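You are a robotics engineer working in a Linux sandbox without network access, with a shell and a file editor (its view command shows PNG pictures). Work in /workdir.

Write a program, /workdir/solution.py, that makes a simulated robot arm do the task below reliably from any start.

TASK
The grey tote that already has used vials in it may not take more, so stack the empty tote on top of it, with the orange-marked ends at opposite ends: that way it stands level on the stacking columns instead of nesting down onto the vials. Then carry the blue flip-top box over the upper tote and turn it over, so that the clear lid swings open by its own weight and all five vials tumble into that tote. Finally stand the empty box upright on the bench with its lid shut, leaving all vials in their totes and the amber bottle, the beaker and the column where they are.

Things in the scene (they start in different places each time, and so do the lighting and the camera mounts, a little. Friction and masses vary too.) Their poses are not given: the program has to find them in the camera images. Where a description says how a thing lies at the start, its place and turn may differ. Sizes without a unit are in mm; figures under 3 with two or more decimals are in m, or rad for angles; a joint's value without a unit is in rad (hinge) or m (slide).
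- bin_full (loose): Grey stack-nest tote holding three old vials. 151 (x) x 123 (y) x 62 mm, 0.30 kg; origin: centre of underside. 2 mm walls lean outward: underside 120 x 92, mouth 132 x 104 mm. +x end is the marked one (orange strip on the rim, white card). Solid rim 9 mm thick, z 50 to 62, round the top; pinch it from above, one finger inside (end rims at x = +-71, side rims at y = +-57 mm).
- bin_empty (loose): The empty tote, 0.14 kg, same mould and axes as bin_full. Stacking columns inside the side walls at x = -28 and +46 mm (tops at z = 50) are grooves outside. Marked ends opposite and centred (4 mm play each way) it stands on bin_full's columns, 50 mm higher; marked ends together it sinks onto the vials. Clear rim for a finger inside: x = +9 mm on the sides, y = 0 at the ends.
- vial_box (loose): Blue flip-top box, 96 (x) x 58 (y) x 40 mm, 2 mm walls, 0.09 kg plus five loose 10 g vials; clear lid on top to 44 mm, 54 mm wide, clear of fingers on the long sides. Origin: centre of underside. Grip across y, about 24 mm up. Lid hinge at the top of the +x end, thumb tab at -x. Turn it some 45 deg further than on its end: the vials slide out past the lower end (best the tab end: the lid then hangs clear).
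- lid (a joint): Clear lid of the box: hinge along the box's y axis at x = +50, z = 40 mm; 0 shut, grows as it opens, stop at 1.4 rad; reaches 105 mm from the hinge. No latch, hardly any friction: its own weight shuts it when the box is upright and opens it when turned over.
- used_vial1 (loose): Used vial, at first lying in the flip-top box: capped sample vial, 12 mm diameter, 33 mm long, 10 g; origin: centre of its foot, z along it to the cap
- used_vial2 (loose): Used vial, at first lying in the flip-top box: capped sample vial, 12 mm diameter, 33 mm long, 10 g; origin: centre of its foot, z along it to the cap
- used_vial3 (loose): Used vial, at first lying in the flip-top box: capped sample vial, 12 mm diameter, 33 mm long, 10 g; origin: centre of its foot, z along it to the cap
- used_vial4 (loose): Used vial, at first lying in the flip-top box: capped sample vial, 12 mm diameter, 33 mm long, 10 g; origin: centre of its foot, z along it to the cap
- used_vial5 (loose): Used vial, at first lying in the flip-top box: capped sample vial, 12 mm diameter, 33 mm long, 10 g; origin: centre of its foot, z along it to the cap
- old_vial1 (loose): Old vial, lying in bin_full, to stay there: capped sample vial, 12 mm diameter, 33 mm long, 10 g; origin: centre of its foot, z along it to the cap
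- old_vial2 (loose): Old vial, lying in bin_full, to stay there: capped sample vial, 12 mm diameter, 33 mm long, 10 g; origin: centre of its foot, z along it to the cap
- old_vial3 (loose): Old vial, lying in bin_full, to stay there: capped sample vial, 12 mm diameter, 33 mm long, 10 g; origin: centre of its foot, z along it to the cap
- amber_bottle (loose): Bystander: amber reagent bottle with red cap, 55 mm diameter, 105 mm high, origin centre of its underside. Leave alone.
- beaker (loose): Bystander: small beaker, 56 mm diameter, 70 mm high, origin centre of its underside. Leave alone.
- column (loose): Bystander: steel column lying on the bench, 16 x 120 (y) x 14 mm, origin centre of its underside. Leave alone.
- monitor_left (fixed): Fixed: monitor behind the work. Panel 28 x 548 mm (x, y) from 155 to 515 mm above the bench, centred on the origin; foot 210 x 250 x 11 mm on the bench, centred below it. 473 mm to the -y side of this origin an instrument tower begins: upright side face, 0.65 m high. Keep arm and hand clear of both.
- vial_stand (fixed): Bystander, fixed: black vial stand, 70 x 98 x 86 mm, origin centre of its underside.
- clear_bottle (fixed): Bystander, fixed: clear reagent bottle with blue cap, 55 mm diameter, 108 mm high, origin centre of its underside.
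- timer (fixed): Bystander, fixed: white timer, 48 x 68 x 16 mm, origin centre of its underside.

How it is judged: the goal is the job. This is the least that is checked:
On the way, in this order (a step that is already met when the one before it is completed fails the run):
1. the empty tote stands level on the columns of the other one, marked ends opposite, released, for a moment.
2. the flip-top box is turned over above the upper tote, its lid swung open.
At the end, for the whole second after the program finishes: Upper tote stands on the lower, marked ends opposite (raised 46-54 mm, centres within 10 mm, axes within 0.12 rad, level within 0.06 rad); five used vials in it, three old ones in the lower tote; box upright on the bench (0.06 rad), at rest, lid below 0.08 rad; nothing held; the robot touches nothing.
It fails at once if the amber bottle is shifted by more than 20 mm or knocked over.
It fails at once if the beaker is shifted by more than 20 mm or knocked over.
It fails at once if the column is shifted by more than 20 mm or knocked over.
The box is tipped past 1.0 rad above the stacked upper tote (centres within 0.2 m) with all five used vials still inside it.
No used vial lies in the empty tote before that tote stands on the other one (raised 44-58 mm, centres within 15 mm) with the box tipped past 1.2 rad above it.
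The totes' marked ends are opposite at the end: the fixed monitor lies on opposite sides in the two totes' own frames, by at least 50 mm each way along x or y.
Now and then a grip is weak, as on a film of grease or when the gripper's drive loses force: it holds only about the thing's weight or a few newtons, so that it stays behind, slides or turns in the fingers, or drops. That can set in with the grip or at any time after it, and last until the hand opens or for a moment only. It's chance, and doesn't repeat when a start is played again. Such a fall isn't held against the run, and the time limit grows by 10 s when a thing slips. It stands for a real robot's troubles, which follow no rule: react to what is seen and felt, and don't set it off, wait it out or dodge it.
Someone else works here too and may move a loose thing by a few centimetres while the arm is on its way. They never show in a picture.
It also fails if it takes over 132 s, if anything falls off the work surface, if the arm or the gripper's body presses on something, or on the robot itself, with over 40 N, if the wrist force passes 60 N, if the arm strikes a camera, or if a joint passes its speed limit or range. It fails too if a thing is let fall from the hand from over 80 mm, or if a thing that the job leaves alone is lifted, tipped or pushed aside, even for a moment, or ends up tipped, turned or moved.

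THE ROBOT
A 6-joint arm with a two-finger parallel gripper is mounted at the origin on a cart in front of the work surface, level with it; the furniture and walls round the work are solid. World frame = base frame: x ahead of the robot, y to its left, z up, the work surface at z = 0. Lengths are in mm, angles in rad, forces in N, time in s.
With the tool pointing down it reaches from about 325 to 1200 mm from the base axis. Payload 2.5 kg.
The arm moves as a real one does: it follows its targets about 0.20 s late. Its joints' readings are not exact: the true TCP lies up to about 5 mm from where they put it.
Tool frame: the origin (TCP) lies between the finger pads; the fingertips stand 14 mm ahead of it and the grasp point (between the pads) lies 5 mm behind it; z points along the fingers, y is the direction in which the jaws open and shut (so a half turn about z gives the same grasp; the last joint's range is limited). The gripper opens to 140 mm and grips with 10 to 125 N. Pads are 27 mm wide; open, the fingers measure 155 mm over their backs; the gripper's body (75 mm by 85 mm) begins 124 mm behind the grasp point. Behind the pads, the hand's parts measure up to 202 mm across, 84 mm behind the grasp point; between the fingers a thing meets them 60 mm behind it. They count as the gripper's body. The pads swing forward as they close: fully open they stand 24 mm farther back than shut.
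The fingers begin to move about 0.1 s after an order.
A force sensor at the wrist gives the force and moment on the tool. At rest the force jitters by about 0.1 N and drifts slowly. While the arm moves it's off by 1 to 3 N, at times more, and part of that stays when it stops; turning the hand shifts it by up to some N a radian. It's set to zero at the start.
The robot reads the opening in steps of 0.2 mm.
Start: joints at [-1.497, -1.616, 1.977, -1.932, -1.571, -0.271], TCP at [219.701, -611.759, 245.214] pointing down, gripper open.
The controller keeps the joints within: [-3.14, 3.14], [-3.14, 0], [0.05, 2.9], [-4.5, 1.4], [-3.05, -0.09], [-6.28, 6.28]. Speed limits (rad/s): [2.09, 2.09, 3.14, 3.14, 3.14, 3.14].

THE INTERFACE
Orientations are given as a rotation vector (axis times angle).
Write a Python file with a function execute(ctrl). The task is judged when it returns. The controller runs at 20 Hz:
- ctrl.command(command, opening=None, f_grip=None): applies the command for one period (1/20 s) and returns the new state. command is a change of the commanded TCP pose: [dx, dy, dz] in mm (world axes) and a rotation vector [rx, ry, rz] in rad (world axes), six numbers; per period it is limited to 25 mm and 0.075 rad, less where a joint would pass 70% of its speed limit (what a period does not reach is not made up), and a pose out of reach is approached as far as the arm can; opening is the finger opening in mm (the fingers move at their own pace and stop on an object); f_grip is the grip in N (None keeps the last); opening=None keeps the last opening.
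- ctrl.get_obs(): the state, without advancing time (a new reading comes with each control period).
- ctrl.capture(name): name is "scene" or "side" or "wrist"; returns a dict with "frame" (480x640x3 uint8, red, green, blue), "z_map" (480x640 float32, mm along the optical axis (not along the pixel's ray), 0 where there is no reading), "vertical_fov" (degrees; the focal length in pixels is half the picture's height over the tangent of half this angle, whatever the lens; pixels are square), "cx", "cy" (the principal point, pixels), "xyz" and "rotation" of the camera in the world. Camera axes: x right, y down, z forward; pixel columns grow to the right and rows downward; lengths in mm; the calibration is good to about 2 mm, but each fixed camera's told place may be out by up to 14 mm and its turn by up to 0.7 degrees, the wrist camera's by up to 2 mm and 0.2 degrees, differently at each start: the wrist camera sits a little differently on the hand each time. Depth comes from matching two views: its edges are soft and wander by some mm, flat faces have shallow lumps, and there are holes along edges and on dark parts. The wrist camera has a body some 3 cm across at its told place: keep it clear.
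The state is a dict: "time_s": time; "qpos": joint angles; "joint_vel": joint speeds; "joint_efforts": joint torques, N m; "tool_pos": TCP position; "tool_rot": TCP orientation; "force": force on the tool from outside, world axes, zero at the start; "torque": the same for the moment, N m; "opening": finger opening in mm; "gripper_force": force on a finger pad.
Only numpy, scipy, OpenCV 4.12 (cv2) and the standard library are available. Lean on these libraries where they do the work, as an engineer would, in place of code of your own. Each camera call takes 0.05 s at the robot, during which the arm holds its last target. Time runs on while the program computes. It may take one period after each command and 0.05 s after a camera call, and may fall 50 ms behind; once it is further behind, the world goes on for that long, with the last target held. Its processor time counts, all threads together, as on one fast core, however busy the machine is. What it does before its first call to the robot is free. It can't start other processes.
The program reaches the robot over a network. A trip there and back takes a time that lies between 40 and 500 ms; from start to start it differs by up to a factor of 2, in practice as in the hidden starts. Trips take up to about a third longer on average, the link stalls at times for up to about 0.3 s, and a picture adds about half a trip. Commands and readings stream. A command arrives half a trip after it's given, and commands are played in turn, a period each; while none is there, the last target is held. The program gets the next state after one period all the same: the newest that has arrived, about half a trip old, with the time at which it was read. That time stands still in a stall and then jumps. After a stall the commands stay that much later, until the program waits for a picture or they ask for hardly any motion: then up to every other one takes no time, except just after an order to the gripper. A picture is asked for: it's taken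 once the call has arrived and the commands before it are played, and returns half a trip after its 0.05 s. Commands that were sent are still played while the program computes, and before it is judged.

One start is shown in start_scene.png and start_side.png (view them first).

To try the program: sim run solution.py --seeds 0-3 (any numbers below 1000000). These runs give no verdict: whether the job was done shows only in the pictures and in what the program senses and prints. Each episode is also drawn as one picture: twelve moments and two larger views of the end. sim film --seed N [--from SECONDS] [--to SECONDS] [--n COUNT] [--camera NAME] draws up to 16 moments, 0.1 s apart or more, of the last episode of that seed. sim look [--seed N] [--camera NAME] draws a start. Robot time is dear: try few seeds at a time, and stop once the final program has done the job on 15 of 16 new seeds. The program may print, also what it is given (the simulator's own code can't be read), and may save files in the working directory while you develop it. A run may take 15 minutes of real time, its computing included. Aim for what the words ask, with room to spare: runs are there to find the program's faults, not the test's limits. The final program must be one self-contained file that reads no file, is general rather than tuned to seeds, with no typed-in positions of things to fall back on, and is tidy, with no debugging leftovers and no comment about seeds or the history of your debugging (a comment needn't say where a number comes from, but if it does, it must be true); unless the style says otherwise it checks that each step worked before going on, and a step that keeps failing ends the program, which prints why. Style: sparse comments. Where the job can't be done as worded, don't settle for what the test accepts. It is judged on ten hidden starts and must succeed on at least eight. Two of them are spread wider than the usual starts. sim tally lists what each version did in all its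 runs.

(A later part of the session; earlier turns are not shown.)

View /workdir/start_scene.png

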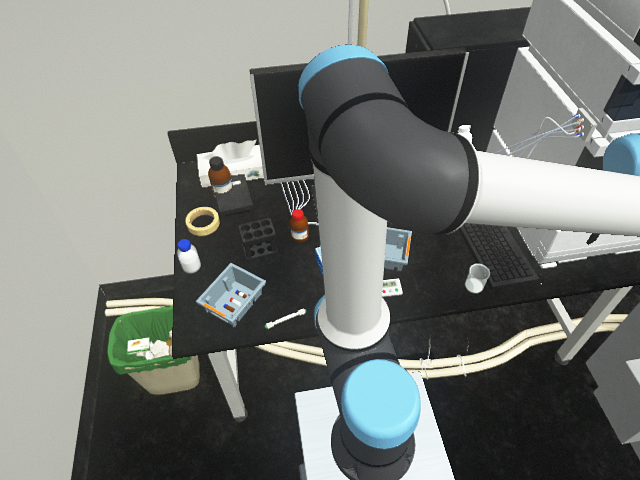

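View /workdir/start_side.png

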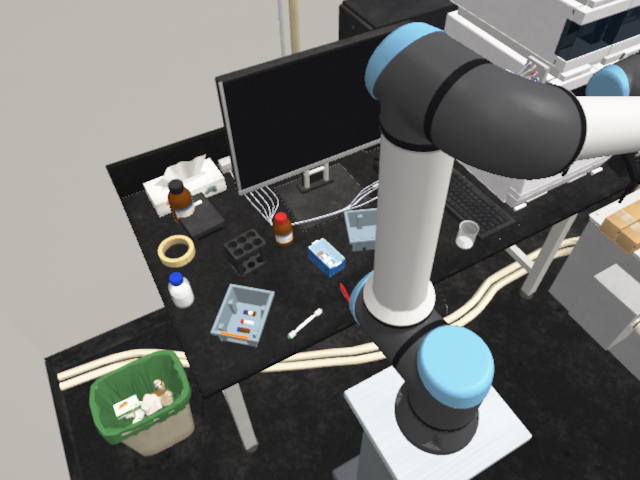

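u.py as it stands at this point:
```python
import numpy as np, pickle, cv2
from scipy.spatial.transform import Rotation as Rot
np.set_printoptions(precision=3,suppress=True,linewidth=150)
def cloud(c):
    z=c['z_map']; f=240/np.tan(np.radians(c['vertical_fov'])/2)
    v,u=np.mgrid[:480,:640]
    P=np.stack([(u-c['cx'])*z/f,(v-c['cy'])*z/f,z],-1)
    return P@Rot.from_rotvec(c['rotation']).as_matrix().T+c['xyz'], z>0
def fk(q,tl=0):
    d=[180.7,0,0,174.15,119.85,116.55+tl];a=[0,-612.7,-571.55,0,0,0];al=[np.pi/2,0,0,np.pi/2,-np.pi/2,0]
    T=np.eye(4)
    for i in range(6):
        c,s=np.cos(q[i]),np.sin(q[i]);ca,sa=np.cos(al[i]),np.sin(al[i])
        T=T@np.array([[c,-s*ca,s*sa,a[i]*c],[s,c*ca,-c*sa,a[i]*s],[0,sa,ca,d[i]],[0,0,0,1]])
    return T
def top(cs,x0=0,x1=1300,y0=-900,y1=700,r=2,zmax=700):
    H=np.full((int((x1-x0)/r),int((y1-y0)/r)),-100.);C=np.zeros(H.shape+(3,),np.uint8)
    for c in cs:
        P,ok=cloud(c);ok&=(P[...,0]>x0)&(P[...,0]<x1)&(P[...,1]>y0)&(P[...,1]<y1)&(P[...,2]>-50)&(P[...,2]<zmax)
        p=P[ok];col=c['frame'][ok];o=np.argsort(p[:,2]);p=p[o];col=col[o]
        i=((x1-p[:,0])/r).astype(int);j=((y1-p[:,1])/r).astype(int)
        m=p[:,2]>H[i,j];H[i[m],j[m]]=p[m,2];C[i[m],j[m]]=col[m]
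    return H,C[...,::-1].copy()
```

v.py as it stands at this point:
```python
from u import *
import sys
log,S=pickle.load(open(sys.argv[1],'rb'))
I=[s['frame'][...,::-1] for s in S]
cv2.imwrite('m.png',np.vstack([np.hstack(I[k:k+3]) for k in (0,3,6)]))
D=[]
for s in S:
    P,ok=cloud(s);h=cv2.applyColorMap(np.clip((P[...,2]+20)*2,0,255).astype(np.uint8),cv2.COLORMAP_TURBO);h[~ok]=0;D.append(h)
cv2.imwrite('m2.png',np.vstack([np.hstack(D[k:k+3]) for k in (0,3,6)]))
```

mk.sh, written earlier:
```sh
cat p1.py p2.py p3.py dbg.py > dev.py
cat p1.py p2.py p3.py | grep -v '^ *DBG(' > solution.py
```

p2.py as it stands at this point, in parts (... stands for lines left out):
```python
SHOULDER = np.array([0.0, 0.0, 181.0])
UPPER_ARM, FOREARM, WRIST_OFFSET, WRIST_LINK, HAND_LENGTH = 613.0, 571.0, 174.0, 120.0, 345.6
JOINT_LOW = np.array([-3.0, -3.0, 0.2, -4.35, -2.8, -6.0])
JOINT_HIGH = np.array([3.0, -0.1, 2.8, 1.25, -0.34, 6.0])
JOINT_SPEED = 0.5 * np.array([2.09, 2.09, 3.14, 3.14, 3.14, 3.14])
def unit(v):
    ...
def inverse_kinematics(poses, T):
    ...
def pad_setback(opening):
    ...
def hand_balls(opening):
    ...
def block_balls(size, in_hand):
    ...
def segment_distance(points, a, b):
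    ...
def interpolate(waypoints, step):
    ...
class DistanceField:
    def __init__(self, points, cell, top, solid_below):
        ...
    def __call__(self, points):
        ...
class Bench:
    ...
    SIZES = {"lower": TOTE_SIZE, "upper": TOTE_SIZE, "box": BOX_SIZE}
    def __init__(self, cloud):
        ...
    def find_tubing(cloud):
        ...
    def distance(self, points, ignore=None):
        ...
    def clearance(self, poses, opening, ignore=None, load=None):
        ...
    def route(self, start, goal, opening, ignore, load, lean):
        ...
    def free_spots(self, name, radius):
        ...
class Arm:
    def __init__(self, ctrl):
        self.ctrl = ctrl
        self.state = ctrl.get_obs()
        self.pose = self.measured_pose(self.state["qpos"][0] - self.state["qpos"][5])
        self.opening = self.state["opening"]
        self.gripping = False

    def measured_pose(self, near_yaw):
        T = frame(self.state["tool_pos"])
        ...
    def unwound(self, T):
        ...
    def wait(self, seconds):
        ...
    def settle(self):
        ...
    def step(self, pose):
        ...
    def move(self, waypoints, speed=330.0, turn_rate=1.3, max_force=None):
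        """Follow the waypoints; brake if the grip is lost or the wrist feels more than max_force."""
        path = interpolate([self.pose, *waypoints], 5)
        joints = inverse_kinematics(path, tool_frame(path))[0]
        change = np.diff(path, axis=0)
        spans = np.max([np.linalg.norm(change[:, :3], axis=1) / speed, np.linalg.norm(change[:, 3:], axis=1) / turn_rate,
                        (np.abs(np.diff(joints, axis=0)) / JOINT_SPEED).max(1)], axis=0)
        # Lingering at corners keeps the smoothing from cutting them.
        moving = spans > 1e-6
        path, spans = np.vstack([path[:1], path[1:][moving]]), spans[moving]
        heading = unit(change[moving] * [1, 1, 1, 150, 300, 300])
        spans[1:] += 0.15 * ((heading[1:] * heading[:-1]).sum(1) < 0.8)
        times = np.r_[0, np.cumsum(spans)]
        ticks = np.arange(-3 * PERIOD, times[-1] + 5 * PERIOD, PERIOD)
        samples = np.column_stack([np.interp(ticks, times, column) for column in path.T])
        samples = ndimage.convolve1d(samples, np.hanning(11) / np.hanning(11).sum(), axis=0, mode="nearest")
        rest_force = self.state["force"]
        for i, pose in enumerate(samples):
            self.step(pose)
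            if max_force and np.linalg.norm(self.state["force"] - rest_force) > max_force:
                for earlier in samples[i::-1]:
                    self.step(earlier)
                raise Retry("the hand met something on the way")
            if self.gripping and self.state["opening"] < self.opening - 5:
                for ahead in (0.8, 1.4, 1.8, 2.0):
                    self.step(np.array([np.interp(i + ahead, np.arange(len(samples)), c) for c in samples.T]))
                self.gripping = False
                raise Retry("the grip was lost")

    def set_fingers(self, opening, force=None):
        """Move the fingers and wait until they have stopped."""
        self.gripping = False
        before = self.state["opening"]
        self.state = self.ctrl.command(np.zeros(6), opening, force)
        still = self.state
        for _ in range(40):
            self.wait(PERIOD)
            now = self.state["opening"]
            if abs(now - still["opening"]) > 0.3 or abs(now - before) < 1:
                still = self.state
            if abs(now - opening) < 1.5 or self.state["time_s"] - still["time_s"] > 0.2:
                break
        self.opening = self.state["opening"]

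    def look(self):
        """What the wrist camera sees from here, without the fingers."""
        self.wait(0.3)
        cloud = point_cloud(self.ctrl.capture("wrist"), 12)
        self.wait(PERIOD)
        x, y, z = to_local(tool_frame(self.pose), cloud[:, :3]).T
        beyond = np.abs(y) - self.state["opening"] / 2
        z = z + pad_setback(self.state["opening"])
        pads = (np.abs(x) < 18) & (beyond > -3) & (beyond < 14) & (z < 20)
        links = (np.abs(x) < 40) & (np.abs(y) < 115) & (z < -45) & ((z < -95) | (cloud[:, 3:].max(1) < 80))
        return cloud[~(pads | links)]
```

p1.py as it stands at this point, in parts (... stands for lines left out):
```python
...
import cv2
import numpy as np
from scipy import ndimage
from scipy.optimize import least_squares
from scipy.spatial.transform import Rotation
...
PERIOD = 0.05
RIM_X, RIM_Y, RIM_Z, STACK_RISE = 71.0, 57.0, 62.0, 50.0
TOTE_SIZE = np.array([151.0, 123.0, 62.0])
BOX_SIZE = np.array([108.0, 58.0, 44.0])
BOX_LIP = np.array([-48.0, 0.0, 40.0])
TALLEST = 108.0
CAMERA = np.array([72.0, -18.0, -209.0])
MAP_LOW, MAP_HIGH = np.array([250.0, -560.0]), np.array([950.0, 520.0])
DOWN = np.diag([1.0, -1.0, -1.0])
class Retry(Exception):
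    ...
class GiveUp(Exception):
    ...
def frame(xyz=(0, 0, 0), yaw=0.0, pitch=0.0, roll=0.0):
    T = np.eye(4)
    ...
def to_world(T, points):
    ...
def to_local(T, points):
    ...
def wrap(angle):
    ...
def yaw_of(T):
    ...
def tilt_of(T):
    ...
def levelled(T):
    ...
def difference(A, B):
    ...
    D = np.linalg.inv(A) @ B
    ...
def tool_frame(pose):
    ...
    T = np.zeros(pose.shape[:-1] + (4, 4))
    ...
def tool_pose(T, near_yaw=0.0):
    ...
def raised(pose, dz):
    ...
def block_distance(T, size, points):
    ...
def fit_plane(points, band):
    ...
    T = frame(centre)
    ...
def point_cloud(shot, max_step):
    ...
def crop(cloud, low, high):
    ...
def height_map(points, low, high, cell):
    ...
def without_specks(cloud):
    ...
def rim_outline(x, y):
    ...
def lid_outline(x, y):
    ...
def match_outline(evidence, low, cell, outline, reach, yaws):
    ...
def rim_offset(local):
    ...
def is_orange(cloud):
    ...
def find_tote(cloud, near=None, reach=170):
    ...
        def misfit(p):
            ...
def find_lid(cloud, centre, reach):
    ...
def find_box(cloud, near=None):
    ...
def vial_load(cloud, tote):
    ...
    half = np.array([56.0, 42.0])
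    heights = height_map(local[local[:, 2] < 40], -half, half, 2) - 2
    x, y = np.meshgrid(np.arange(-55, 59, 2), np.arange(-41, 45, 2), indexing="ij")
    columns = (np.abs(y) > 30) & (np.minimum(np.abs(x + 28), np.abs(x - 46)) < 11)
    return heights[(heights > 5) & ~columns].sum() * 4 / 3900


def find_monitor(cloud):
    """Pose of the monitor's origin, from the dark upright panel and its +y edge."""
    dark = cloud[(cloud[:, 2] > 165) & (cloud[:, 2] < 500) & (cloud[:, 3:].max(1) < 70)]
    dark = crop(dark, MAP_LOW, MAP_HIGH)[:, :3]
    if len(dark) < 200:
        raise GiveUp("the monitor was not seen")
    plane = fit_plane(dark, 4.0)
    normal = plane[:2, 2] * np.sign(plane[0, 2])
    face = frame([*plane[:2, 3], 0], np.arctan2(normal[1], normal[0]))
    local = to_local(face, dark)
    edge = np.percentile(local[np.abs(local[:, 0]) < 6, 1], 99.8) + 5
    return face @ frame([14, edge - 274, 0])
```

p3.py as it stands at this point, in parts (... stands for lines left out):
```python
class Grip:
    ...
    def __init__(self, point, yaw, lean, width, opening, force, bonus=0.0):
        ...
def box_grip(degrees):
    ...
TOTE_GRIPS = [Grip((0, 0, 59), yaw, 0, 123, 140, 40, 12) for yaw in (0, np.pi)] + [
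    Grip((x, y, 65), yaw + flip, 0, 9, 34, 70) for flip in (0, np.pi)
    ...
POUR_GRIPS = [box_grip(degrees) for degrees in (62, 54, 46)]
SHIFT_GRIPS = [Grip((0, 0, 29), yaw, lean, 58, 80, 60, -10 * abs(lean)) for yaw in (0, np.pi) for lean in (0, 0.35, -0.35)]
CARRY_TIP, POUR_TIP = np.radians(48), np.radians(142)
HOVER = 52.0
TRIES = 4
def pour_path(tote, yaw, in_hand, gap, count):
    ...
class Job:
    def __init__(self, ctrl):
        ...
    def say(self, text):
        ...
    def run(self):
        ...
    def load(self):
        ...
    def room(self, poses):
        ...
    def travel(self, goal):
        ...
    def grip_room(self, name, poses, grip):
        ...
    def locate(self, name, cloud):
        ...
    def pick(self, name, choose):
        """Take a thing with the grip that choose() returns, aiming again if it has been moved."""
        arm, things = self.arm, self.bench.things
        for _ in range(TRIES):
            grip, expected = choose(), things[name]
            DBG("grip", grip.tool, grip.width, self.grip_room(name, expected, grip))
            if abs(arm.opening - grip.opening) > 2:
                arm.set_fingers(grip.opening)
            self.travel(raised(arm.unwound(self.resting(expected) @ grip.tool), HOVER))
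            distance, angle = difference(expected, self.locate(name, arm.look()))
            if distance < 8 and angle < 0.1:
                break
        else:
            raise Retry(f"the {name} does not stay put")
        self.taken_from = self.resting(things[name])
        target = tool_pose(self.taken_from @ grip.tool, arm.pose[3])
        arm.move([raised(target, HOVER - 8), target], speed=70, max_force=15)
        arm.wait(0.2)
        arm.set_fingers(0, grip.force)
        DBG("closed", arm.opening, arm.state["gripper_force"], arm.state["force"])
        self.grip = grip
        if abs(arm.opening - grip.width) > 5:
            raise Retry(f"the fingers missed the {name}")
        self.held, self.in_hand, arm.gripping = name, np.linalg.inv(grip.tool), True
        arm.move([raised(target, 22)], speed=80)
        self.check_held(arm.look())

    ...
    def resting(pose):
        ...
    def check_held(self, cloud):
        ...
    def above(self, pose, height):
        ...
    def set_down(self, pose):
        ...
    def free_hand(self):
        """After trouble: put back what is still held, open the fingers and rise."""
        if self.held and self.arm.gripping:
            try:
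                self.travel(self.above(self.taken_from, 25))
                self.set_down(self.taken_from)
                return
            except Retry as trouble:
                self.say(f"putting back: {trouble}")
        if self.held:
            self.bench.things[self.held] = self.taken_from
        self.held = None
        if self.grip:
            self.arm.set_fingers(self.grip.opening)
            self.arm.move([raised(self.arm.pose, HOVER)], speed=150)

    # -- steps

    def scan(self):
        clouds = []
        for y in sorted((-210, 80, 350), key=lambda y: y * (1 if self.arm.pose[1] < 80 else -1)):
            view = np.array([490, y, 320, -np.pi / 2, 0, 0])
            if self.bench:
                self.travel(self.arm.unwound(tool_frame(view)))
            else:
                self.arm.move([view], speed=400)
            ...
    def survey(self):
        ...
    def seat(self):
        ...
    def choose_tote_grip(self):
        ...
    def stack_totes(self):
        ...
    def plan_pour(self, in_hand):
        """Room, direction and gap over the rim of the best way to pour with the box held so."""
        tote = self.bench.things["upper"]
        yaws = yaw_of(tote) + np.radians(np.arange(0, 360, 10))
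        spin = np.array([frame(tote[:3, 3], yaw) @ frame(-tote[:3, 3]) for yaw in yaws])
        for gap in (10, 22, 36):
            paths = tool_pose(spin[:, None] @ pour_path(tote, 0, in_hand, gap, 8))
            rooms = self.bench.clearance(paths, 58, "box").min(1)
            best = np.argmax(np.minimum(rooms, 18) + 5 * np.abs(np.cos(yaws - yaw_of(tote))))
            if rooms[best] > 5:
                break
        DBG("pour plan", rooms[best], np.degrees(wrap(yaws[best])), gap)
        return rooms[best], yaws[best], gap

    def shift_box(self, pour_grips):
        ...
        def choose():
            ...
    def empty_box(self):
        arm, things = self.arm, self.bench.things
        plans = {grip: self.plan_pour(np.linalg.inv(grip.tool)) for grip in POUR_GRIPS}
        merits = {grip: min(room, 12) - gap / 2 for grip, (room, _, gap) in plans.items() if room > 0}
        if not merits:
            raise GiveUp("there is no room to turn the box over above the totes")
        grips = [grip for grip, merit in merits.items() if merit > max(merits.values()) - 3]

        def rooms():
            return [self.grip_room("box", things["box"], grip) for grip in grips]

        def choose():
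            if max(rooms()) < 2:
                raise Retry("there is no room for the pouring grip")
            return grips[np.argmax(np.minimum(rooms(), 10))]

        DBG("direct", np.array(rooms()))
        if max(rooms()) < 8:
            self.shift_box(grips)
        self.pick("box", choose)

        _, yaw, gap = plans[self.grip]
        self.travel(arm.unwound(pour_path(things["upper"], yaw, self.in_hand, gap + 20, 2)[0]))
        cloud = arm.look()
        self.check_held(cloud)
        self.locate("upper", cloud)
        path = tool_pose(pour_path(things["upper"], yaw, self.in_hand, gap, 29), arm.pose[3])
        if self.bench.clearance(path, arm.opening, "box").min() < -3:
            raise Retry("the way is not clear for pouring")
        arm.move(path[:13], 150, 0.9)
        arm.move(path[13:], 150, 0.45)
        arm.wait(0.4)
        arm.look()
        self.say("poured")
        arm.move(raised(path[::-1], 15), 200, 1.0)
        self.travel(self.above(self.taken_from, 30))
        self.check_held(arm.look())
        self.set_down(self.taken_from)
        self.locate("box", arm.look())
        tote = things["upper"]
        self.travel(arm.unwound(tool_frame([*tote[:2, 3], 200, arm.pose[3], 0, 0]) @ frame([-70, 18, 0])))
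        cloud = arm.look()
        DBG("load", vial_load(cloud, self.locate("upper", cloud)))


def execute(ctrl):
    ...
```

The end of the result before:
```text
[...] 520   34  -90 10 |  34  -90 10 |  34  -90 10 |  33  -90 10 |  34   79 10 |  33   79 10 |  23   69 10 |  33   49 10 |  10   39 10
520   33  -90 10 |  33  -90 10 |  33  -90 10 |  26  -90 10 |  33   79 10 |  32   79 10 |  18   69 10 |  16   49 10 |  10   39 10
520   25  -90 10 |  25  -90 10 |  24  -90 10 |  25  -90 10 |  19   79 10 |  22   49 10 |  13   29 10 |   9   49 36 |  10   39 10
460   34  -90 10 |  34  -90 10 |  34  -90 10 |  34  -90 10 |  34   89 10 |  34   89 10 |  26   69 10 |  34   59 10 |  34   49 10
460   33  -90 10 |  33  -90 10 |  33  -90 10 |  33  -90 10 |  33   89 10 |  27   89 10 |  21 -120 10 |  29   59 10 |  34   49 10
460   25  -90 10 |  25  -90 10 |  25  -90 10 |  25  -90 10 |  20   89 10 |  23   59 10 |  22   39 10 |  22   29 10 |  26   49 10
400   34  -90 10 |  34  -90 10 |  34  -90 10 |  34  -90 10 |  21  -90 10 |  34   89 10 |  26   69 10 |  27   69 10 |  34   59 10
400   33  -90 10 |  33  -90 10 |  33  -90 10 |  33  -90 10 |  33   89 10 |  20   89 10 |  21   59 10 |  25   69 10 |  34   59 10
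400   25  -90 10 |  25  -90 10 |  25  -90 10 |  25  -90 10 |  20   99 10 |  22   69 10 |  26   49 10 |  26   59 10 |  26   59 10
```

```bash
cd /workdir; sim run dev.py --seeds 1-2
```

```text
seed 1: ran (78.08 s, 1.62 s of it while the program computed)
  peaks (forces smoothed over 0.04 s; joint_speed as a share of its limit): {'wrist_N': 21.24, 'joint_speed': 0.5}
  printed:
       6.3 s  found both totes and the box
       #6.3 tote rooms [34.7 34.7 29.8 33.8 18.7 33.9 29.8 33.8 18.7 33.9]
       #6.3 grip [  0.    0.   36.5   0.    0.  180. ] 123 34.7
       #10.7 locate upper [ 513.9 -176.6   -0.4  -26.5   -0.5    0.2] [3.66, 0.0]
       #13.2 closed 122.78 5.18 [0.3 0.6 0.9]
       #14.7 held [ -0.4   2.  -22.   -0.   -0.5   0.2] 22.07 0.01 5.18
      14.7 s  stack_totes: the upper slipped in the fingers
       #18.4 down [-4.4  3.2 20.6]
       #19.8 tote rooms [35.2 35.2 31.2 33.8 20.3 33.9 31.2 33.8 20.3 33.9]
       #19.8 grip [  0.    0.   36.5   0.    0.  180. ] 123 36.12
       #21.2 locate upper [ 514.7 -176.9   -0.4  -26.6   -0.5    0.2] [0.84, 0.01]
       #23.3 closed 121.41 46.16 [1.1 0.7 5.9]
       #24.8 held [-0.5  2.  -0.6  0.2 -0.5  0.2] 2.15 0.01 28.63
       #29.1 held [-0.1 -0.   1.6 -0.1  0.  -0. ] 2.29 0.01 28.62
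       #29.1 locate lower [467.4 223.9   0.1 160.3   0.1  -0.3] [5.58, 0.0]
       #32.2 down [ 0.8 -0.3  0.5]
       #34.3 locate upper [468.6 223.7  49.8 -19.7  -0.4   0.4] [1.29, 0.01]
      34.3 s  the totes are stacked
       #34.3 pour plan 21.5 -69.66 10
       #34.3 pour plan 33.96 -79.66 10
       #34.3 pour plan 22.49 -79.66 10
       #34.3 direct [-26.4 -26.9 -18.6]
       #34.3 grip [  0.    0.   21.1 180.    0.  180. ] 58 14.08
       #37.8 locate box [ 613.4  104.3   -0.9 -155.     0.4    0. ] [6.49, 0.02]
       #40.3 closed 56.09 62.42 [-2.3  0.6 11.7]
       #41.8 held [-0.3 -0.9 -1.   1.   0.3  0.1] 1.43 0.02 61.27
       #41.8 staging [ 530.  -160.    -0.6 -105.     0.     0. ] [20.  20.  20.  20.  20.  20.  19.6 18.1 20.  19.2]
       #45.4 held [ 0.  -0.1  1.  -0.   0.  -0. ] 1.12 0.02 61.29
       #47.4 down [-0.3  0.8 -1.4]
      48.6 s  turned the box for the pouring grip
       #48.6 grip [ -4.    0.   23.3 180.  -62.  180. ] 58 24.03
       #51.4 locate box [ 528.5 -160.4   -3.2 -106.    -0.2    0.1] [3.04, 0.02]
       #53.6 closed 57.29 59.9 [-1.3  1.   6.5]
       #55.1 held [ 1.1 -1.  -0.5  2.  -0.3  0.4] 1.62 0.04 59.93
       #58.4 held [-0.2 -0.6 -0.3 -0.   0.2 -0.2] 2.08 0.04 60.31
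       #58.4 locate upper [468.8 217.6  49.3 -19.9  -0.4   0. ] [6.12, 0.01]
      63.7 s  poured
       #69.3 held [ 0.   1.   1.6  0.  -0.1 -0. ] 1.38 0.04 65.62
       #71.4 down [-0.5  0.3 -0.7]
       #73.5 locate box [ 527.1 -160.3   -3.2 -108.    -0.3    0.2] [1.41, 0.04]
       #76.5 locate upper [467.5 220.2  49.9 -19.7  -0.3   0.1] [3.0, 0.01]
       #76.5 load 5.81
      76.5 s  done
    saved d/r17811222.pkl
seed 2: ran (64.31 s, 1.52 s of it while the program computed)
  peaks (forces smoothed over 0.04 s; joint_speed as a share of its limit): {'wrist_N': 14.14, 'joint_speed': 0.5}; upsets: ['bin_empty was moved 19 mm at 10.0 s']
  printed:
       6.8 s  found both totes and the box
       #6.8 tote rooms [35.4 35.4 33.7 33.6 32.3 18.7 33.7 33.6 32.3 18.7]
       #6.8 grip [  0.    0.   36.5   0.    0.  180. ] 123 47.13
       #10.9 locate upper [ 471.3  140.1   -0.2 -174.9    0.2   -0.1] [20.98, 0.01]
       #10.9 tote rooms [31.8 31.8 29.1 33.6 33.5 -2.1 29.1 33.6 33.5 -2.1]
       #10.9 grip [  0.    0.   36.5   0.    0.  180. ] 123 31.8
       #12.7 locate upper [ 471.7  140.    -0.4 -174.8    0.2   -0.1] [0.43, 0.0]
       #15.0 closed 121.41 44.41 [-3.3 -0.1 11.9]
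       #16.8 held [ 0.3  0.2 -1.1 -0.2  0.2 -0.1] 1.18 0.01 47.17
       #21.8 held [-0.   0.4  0.2 -0.3  0.   0. ] 1.17 0.01 47.16
       #21.8 locate lower [ 476.4  -39.8    0.5 -166.6    0.4    0.2] [5.62, 0.01]
       #25.2 down [ 1.   0.4 -1.1]
       #27.7 locate upper [477.3 -39.9  49.9  13.8  -0.5  -0.1] [1.09, 0.01]
      27.7 s  the totes are stacked
       #27.7 pour plan 26.74 33.84 10
       #27.7 pour plan 27.43 33.84 10
       #27.7 pour plan 23.33 33.84 10
       #27.7 direct [-61.    1.5  21.1]
       #27.7 grip [ -2.7   0.   21.5 180.  -46.  180. ] 58 21.08
       #32.4 locate box [ 545.  -277.6   -1.3  133.     0.4   -0.2] [2.59, 0.01]
       #34.9 closed 56.77 60.12 [-0.9  0.6  3.9]
       #36.6 held [-0.1 -0.6 -0.9 -0.   0.3 -0.3] 1.08 0.01 60.02
       #41.7 held [ 1.  -0.1  1.5 -0.   0.  -0.1] 1.3 0.01 60.09
       #41.7 locate upper [481.7 -37.4  49.7  14.1  -0.3  -0. ] [5.04, 0.0]
      47.2 s  poured
       #54.8 held [-1.1  0.2 -0.2  0.   0.1  0.2] 0.73 0.01 62.31
       #57.0 down [ 0.2  0.2 -0.9]
       #59.5 locate box [ 544.8 -277.6   -1.3  133.     0.3   -0.2] [0.22, 0.01]
       #62.6 locate upper [477.5 -38.4  50.4  13.7  -0.4  -0.2] [4.35, 0.01]
       #62.6 load 6.36
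      62.6 s  done
    saved d/r17781884.pkl
seed 1 drawn, picture: /workdir/pics/film_10_1.png
seed 2 drawn, picture: /workdir/pics/film_10_2.png
2 run
```

```bash
cd /workdir; cat > v.py <<'E'
from u import *
import sys
log,S=pickle.load(open(sys.argv[1],'rb'));S=S[int(sys.argv[2]) if len(sys.argv)>2 else 3:][:16]
I=[cv2.putText(cv2.resize(s['frame'][...,::-1],(480,360)),'%.1f'%s['obs']['time_s'],(5,20),0,.7,(0,255,255),2) for s in S]
I+=[I[0]*0]*(-len(I)%4)
cv2.imwrite('m.png',np.vstack([np.hstack(I[k:k+4]) for k in range(0,len(I),4)]))
E
cat > l.py <<'E'
from u import *
import sys
np.set_printoptions(precision=1)
log,S=pickle.load(open(sys.argv[1],'rb'))
for o,a in log[::int(sys.argv[4]) if len(sys.argv)>4 else 1]:
    if float(sys.argv[2])<o['time_s']<float(sys.argv[3]): print('%.2f'%o['time_s'],o['tool_pos'],'%.1f %.1f'%(o['opening'],o['gripper_force']),o['force'],a[1:])
E
python3 v.py d/r17811222.pkl; python3 l.py d/r17811222.pkl 12.4 15 3;python3 l.py d/r17811222.pkl 22.4 25 2; sim film --seed 1 --from 59 --to 66 --n 12 --camera side; sim tally
```

View /workdir/m.png

View /workdir/pics/film_10_2.png

```text
12.49 [ 513.9 -176.6   36.4] 140.0 0.0 [0.1 0.4 0.4] ()
12.62 [ 513.9 -176.7   36.2] 122.3 21.8 [-0.2 14.7 35.6] ()
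12.78 [ 514.4 -177.    36.7] 121.4 44.6 [-1.8  2.3 11.7] ()
12.97 [ 514.  -176.6   36.1] 122.8 5.5 [0.4 0.4 0.7] ()
13.12 [ 514.  -176.6   36.1] 122.8 5.2 [0.4 0.5 0.8] ()
13.25 [ 514.  -176.6   36.1] 122.8 5.2 [0.4 0.5 0.8] ()
13.42 [ 514.  -176.6   36.1] 122.8 5.2 [0.3 0.5 0.8] ()
13.56 [ 514.  -176.6   36.1] 122.8 5.2 [0.5 0.4 0.4] ()
13.73 [ 513.8 -176.6   36.9] 122.8 5.0 [ 0.3  0.6 -0.8] ()
13.85 [ 513.8 -176.5   40. ] 122.8 4.6 [ 0.6  0.7 -1.6] ()
13.99 [ 513.9 -176.6   47.1] 122.8 3.9 [ 0.8  0.6 -0.3] ()
14.18 [ 514.  -176.7   55.2] 122.6 5.2 [1.2 0.4 0.3] ()
14.83 [ 513.9 -176.6   58.1] 122.6 5.2 [ 0.2  0.4 -0.7] ()
14.93 [ 513.9 -176.6   58.1] 122.6 5.2 [ 0.1  0.5 -0.7] ()
22.41 [ 514.8 -176.9   54.5] 140.0 0.0 [ 0.3  0.2 -0.2] ()
22.52 [ 514.8 -176.9   47.4] 140.0 0.0 [ 0.2 -0.   0.2] ()
22.62 [ 514.7 -176.9   42.1] 140.0 0.0 [0.5 0.3 0. ] (0, 40)
22.68 [ 514.7 -176.8   39.7] 140.0 0.0 [0.6 0.1 0.1] ()
22.80 [ 514.7 -176.8   37.3] 140.0 0.0 [0.3 0.6 0. ] ()
22.92 [ 514.7 -176.8   36.5] 140.0 0.0 [0.6 0.6 0.2] ()
23.01 [ 514.7 -176.9   36.3] 126.0 1.6 [-3.9 -6.8  3.1] ()
23.10 [ 515.2 -177.2   36.7] 121.4 44.5 [-1.8  2.3 11.8] ()
23.16 [ 515.2 -177.2   36.7] 121.4 44.5 [-2.1  2.5 12.6] ()
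23.32 [ 515.2 -177.2   36.6] 121.4 46.2 [1.1 0.7 5.9] ()
23.43 [ 515.  -177.    36.4] 121.9 29.2 [1.  0.3 2.4] ()
23.50 [ 515.  -177.1   36.3] 121.9 28.9 [0.8 0.3 2.7] ()
23.62 [ 515.  -177.1   36.3] 121.9 28.9 [0.9 0.3 2.9] ()
23.72 [ 515.  -177.    36.3] 121.9 28.9 [1.  0.2 2.3] ()
23.80 [ 514.9 -177.    36.4] 121.9 28.7 [ 0.6  0.2 -0.1] ()
23.91 [ 514.6 -176.8   37.2] 121.9 28.6 [ 0.2  0.5 -1.4] ()
24.02 [ 514.6 -176.7   40.3] 121.9 28.6 [ 0.3  1.  -1.8] ()
24.11 [ 514.6 -176.8   44.8] 121.9 28.6 [ 0.1  0.4 -1.1] ()
24.18 [ 514.7 -176.8   48.9] 121.9 28.6 [ 0.2  0.5 -0.1] ()
24.31 [ 514.8 -176.9   54.3] 121.9 28.6 [ 0.7  0.1 -0.6] ()
24.93 [ 514.7 -176.8   58. ] 121.9 28.6 [ 0.3  0.6 -1.2] ()
picture: /workdir/pics/part_0_1.png
version 1, probe.py: 1 runs, on seeds 1; peak wrist force 0 N, highest fall 0 mm, largest shift of a thing to be left alone 0 mm
version 2, probe.py: 4 runs, on seeds 1-4; peak wrist force 2 N, highest fall 0 mm, largest shift of a thing to be left alone 0 mm
version 3, probe.py: 3 runs, on seeds 5-7; peak wrist force 3 N, highest fall 0 mm, largest shift of a thing to be left alone 0 mm
version 4, dev.py: 2 runs, on seeds 1-2; peak wrist force 21 N, highest fall 51 mm, largest shift of a thing to be left alone 0 mm
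The program as it stands hasn't run.
```

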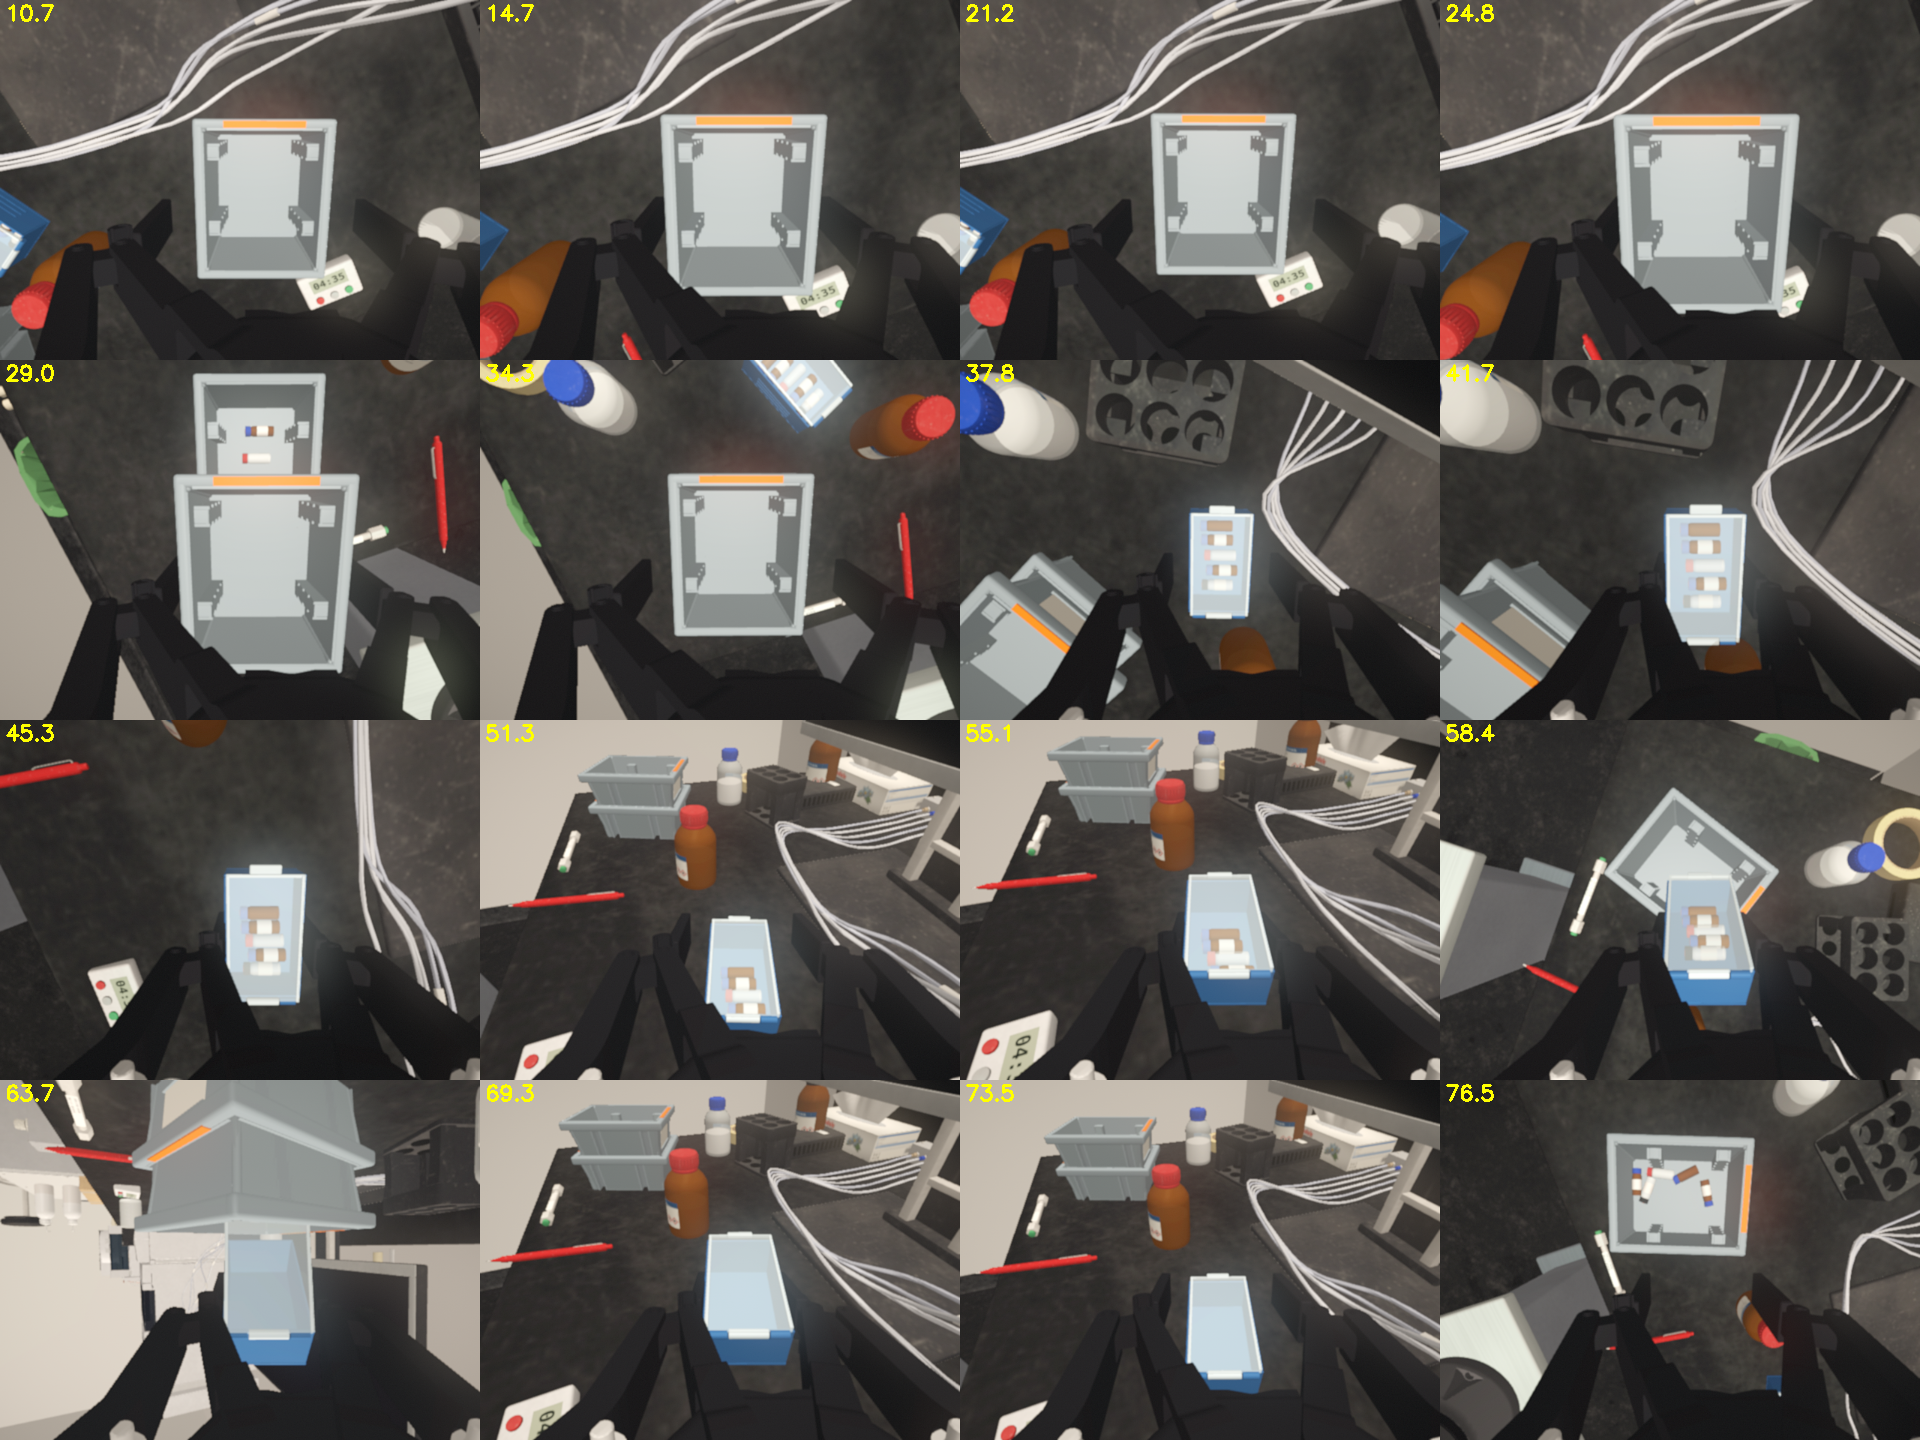

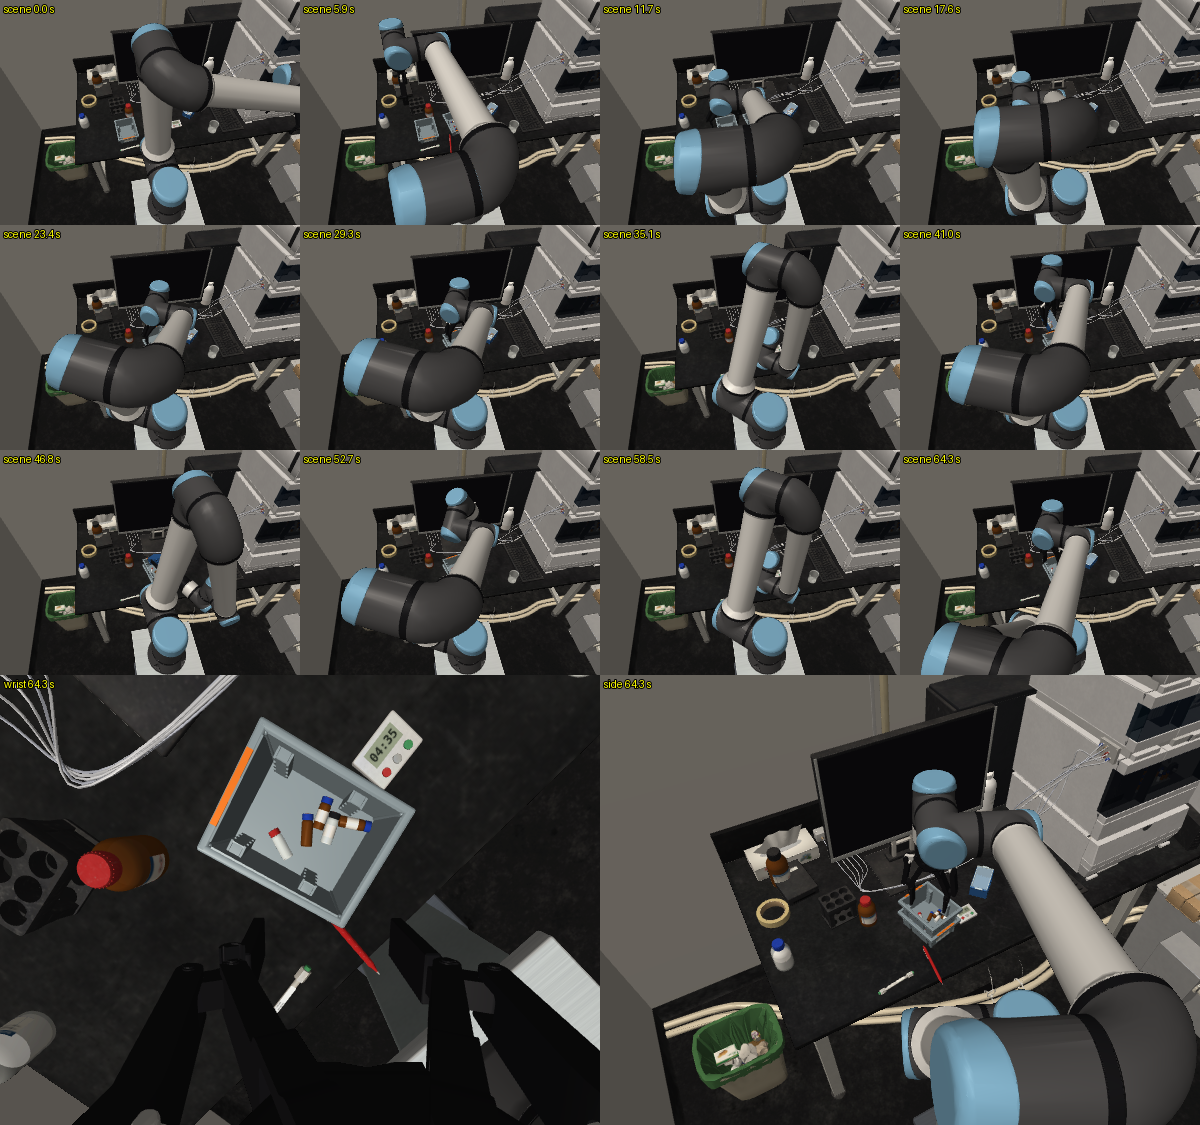

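```bash
cd /workdir; cat > ed.py <<'E'
def rep(f,*pairs):
    s=open(f).read()
    for a,b in zip(pairs[::2],pairs[1::2]):
        assert s.count(a)==1,(s.count(a),a)
        s=s.replace(a,b)
    open(f,'w').write(s)
def between(f,a,b,new):
    s=open(f).read();i=s.index(a);k=s.index(b,i) if b else len(s)
    open(f,'w').write(s[:i]+new+s[k:])
E
python3 - <<'E'
from ed import *
rep('p2.py','''    def look(self):''','''    def close_on(self, width, force):
        """Close gently, since the pads swing forward and press the thing down, then tighten."""
        for opening in np.arange(width + 9, width - 5, -2.0):
            self.state = self.ctrl.command(np.zeros(6), opening, force)
        for opening in range(3):
            self.set_fingers(opening, force)
            DBG("tighten", self.opening, self.state["gripper_force"])
            if self.state["gripper_force"] > 0.7 * force:
                break

    def look(self):''')
between('p2.py','    def set_fingers','    def close_on','''    def set_fingers(self, opening, force=None):
        """Move the fingers and wait until they are there or have stopped."""
        self.gripping = False
        heard = self.state["time_s"] + self.delay
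        still = self.state = self.ctrl.command(np.zeros(6), opening, force)
        for _ in range(50):
            self.wait(PERIOD)
            now = self.state
            if abs(now["opening"] - still["opening"]) > 0.3:
                still = now
            if abs(now["opening"] - opening) < 1.5 or now["time_s"] > max(still["time_s"], heard) + 0.2:
                break
        self.opening = opening if force is None else self.state["opening"]

''')
rep('p2.py','''        cloud = point_cloud(self.ctrl.capture("wrist"), 12)
''','''        asked = self.state["time_s"]
        shot = self.ctrl.capture("wrist")
        self.delay = min(self.ctrl.get_obs()["time_s"] - asked, self.delay + 0.05)
        cloud = point_cloud(shot, 12)
''','''        self.gripping = False

    def measured''','''        self.gripping = False
        self.delay = 0.8

    def measured''')
rep('p1.py','''def find_monitor''','''def inspect_pour(cloud, box, camera):
    """Angle of the open lid, and the share of the view through it that is not bare blue box."""
    local, eye = to_local(box, cloud[:, :3]), to_local(box, camera)
    swing = np.c_[BOX_HINGE[0] - local[:, 0], local[:, 2] - BOX_HINGE[2]]
    rays = local - eye
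    mouth = eye + rays * ((BOX_HINGE[2] - eye[2]) / np.minimum(rays[:, 2], -1))[:, None]
    through = (np.abs(mouth[:, 0]) < 38) & (np.abs(mouth[:, 1]) < 20) & (np.abs(local[:, 1]) < 20)
    through &= np.linalg.norm(swing, axis=1) < 92
    if through.sum() < 300:
        return 0.0, 0.0
    angle = np.median(np.arctan2(swing[through, 1], swing[through, 0]))
    blue = cloud[through, 5] - cloud[through, 3]
    return angle, np.mean(blue < 0.4 * np.median(blue))


def find_monitor''','TALLEST =','BOX_HINGE = np.array([50.0, 0.0, 40.0])\nTALLEST =')
rep('p3.py','''        arm.set_fingers(0, grip.force)
''','''        arm.close_on(grip.width, grip.force)
''','''        arm.wait(0.4)
        arm.look()
''','''        arm.wait(0.4)
        cloud, tool = arm.look(), tool_frame(arm.pose)
        DBG("inspect", inspect_pour(cloud[cloud[:, 2] > things["upper"][2, 3] + RIM_Z + 4], tool @ self.in_hand, to_world(tool, CAMERA)[0]))
''','(10, 22, 36)','(10, 18, 26)',
'''        if self.held:
            self.bench.things[self.held] = self.taken_from
        self.held = None
''','''        if self.held:
            self.bench.things[self.held] = self.taken_from
        name, self.held = self.held, None
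''','''            self.arm.move([raised(self.arm.pose, HOVER)], speed=150)
''','''            self.arm.move([raised(self.arm.pose, HOVER)], speed=150)
        if name:
            cloud = self.scan()
            for other, T in self.bench.things.items():
                if other != name:
                    cloud = cloud[block_distance(T, Bench.SIZES[other], cloud[:, :3]) > 4]
            pose = find_box(cloud) if name == "box" else find_tote(cloud)
            DBG("refound", pose)
            if pose is None:
                raise GiveUp("fell")
            self.bench.things[name] = pose
''')
E
sh mk.sh; sim run dev.py --seeds 3-10 > o.txt; grep -v -E "locate|grip \[|pour plan|held|down|drawn" o.txt
```

```text
seed 3: ran (76.44 s, 1.55 s of it while the program computed)
  peaks (forces smoothed over 0.04 s; joint_speed as a share of its limit): {'wrist_N': 24.05, 'joint_speed': 0.49}; upsets: ['bin_empty was moved 25 mm at 9.3 s']
  printed:
       6.2 s  found both totes and the box
       #6.2 tote rooms [15.4 15.4 12.  33.7 34.1 18.  12.  33.7 34.1 18. ]
       #10.5 tote rooms [15.8 15.8 12.  27.5 34.1 25.3 12.  27.5 34.1 25.3]
       #14.4 tighten 121.41 42.42
       #14.4 closed 121.41 42.42 [-2.4  1.9 13.8]
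      26.3 s  the totes are stacked
       #26.3 direct [-355.3 -178.1  -63.5]
       #33.2 tighten 56.09 60.47
       #33.2 closed 56.09 60.47 [-0.6  0.2  7.4]
       #34.7 staging [ 470.  -260.    -0.5   60.     0.     0. ] [20.  20.  20.  20.  20.  20.  20.  20.  20.  19.9]
      43.4 s  turned the box for the pouring grip
       #48.4 tighten 57.29 59.76
       #48.4 closed 57.29 59.76 [-0.1  0.   1.8]
       #60.1 inspect [0.89, 0.0]
      60.1 s  poured
       #74.9 load 6.19
      74.9 s  done
    saved d/r18319100.pkl
seed 4: ran (57.66 s, 1.46 s of it while the program computed)
  peaks (forces smoothed over 0.04 s; joint_speed as a share of its limit): {'wrist_N': 13.5, 'joint_speed': 0.5}
  printed:
       6.2 s  found both totes and the box
       #6.2 tote rooms [33.  33.  33.9 30.  30.6 22.  33.9 30.  29.4 22. ]
       #11.9 tighten 121.41 44.51
       #11.9 closed 121.41 44.51 [-1.2  0.  10. ]
      22.8 s  the totes are stacked
       #22.8 direct [-5.1 14.2 14.1]
       #31.1 tighten 56.94 59.58
       #31.1 closed 56.94 59.58 [-0.5  0.6  3.2]
       #42.2 inspect [0.81, 0.0]
      42.2 s  poured
       #56.1 load 6.5
      56.1 s  done
    saved d/r18293471.pkl
seed 5: ran (66.53 s, 1.38 s of it while the program computed)
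  peaks (forces smoothed over 0.04 s; joint_speed as a share of its limit): {'wrist_N': 14.85, 'joint_speed': 0.51}
  printed:
       6.7 s  found both totes and the box
       #6.7 tote rooms [10.9 10.9 31.8  3.5 34.  -5.8 19.5  3.5 34.  -5.8]
       #13.3 tighten 121.41 43.33
       #13.3 closed 121.41 43.33 [-1.1 -0.4 11.6]
      26.7 s  the totes are stacked
       #26.7 direct [15.5 15.2]
       #36.0 tighten 56.94 59.64
       #36.0 closed 56.94 59.64 [-1.3 -0.4  3.1]
       #47.8 inspect [0.83, 0.0]
      47.8 s  poured
       #64.7 load 6.0
      64.7 s  done
    saved d/r18301447.pkl
seed 6: ran (73.41 s, 1.52 s of it while the program computed)
  peaks (forces smoothed over 0.04 s; joint_speed as a share of its limit): {'wrist_N': 15.78, 'joint_speed': 0.5}
  printed:
       6.2 s  found both totes and the box
       #6.2 tote rooms [26.3 26.3 19.6 33.6 29.1 33.2 19.6 33.6 29.1 33.2]
       #12.4 tighten 121.41 42.97
       #12.4 closed 121.41 42.97 [-2.5  1.  12.8]
      23.7 s  the totes are stacked
       #23.7 direct [-52.7 -12.1   1.7]
       #30.7 tighten 56.09 60.46
       #30.7 closed 56.09 60.46 [-1.1 -0.5  6.3]
       #32.1 staging [430.  360.    1.1  45.    0.    0. ] [20. 20. 20. 20. 20. 20. 20. 20. 20. 20.]
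      39.4 s  turned the box for the pouring grip
       #44.5 tighten 57.11 59.79
       #44.5 closed 57.11 59.79 [ 0.  -0.2  1.8]
       #56.6 inspect [0.9, 0.0]
      56.6 s  poured
       #71.8 load 6.03
      71.8 s  done
    saved d/r18311952.pkl
seed 7: ran (63.72 s, 1.36 s of it while the program computed)
  peaks (forces smoothed over 0.04 s; joint_speed as a share of its limit): {'wrist_N': 16.82, 'joint_speed': 0.5}
  printed:
       6.8 s  found both totes and the box
       #6.8 tote rooms [ 7.5  7.5 33.9  5.6  5.4 32.3 33.9  5.6  5.4 17. ]
       #15.1 tighten 121.41 42.39
       #15.1 closed 121.41 42.39 [-3.5 -0.6 13.7]
      28.5 s  the totes are stacked
       #28.5 direct [-41.9  18.1]
       #36.8 tighten 56.94 59.58
       #36.8 closed 56.94 59.58 [-1.1  0.5  3. ]
       #48.0 inspect [0.92, 0.0]
      48.0 s  poured
       #62.0 load 5.73
      62.0 s  done
    saved d/r18375545.pkl
seed 8: ran (58.73 s, 1.68 s of it while the program computed)
  peaks (forces smoothed over 0.04 s; joint_speed as a share of its limit): {'wrist_N': 21.75, 'joint_speed': 0.49}; upsets: ['bin_empty was moved 16 mm at 10.3 s']
  printed:
       6.5 s  found both totes and the box
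       #6.5 tote rooms [31.9 32.1 28.  20.6  7.  33.8 28.  33.9  7.  33.8]
       #11.0 tote rooms [25.9 25.9 23.1 25.9  7.  33.8 23.1 33.9  7.  33.8]
       #15.2 tighten 121.41 43.88
       #15.2 closed 121.41 43.88 [-0.6  1.6 10.2]
      25.9 s  the totes are stacked
       #25.9 direct [17.  16.8 16.7]
       #32.9 tighten 57.29 59.69
       #32.9 closed 57.29 59.69 [-0.6  0.3  1.9]
       #43.3 inspect [0.94, 0.0]
      43.3 s  poured
       #57.1 load 5.74
      57.1 s  done
    saved d/r18383246.pkl
seed 9: ran (73.45 s, 1.52 s of it while the program computed)
  peaks (forces smoothed over 0.04 s; joint_speed as a share of its limit): {'wrist_N': 23.21, 'joint_speed': 0.47}; upsets: ['bin_empty was moved 22 mm at 10.0 s']
  printed:
       6.4 s  found both totes and the box
       #6.4 tote rooms [24.1 24.1 24.2 33.9 33.7 33.7 24.2 33.9 33.7 33.7]
       #10.9 tote rooms [24.1 24.1 24.2 33.9 33.7 33.7 24.2 33.9 33.7 33.7]
       #14.8 tighten 121.41 42.98
       #14.8 closed 121.41 42.98 [-3.1 -0.4 12.3]
      26.4 s  the totes are stacked
       #26.4 direct [-39.1 -39.  -23.1]
       #32.1 tighten 56.09 60.57
       #32.1 closed 56.09 60.57 [-0.3  0.5  6. ]
       #33.6 staging [450.  360.    1.8  45.    0.    0. ] [20. 20. 20. 20. 20. 20. 20. 20. 20. 20.]
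      40.9 s  turned the box for the pouring grip
       #46.2 tighten 57.11 59.78
       #46.2 closed 57.11 59.78 [ 0.1 -0.3  2.1]
       #57.1 inspect [0.93, 0.0]
      57.1 s  poured
       #71.9 load 6.19
      71.9 s  done
    saved d/r18415656.pkl
seed 10: ran (83.03 s, 1.38 s of it while the program computed)
  peaks (forces smoothed over 0.04 s; joint_speed as a share of its limit): {'wrist_N': 8.33, 'joint_speed': 0.5}
  printed:
       6.9 s  found both totes and the box
       #6.9 tote rooms [-4.3 -4.3 27.6 -2.  13.5 19.4 27.6 -2.  13.5 12.6]
       #14.7 tighten 7.01 69.61
       #14.7 closed 7.01 69.61 [-1.5 -0.5  7.5]
      29.5 s  the totes are stacked
       #29.5 direct [-17.5]
       #36.2 tighten 56.26 60.44
       #36.2 closed 56.26 60.44 [-0.1 -0.1  6.8]
       #38.0 staging [430.  360.   -0.8  45.    0.    0. ] [20. 20. 20. 20. 20. 20. 20. 20. 20. 20.]
      45.0 s  turned the box for the pouring grip
       #50.4 tighten 57.11 59.66
       #50.4 closed 57.11 59.66 [-0.1  0.3  2.8]
       #64.1 inspect [0.9, 0.0]
      64.1 s  poured
       #81.3 load 6.27
      81.3 s  done
    saved d/r18435662.pkl
8 run
```

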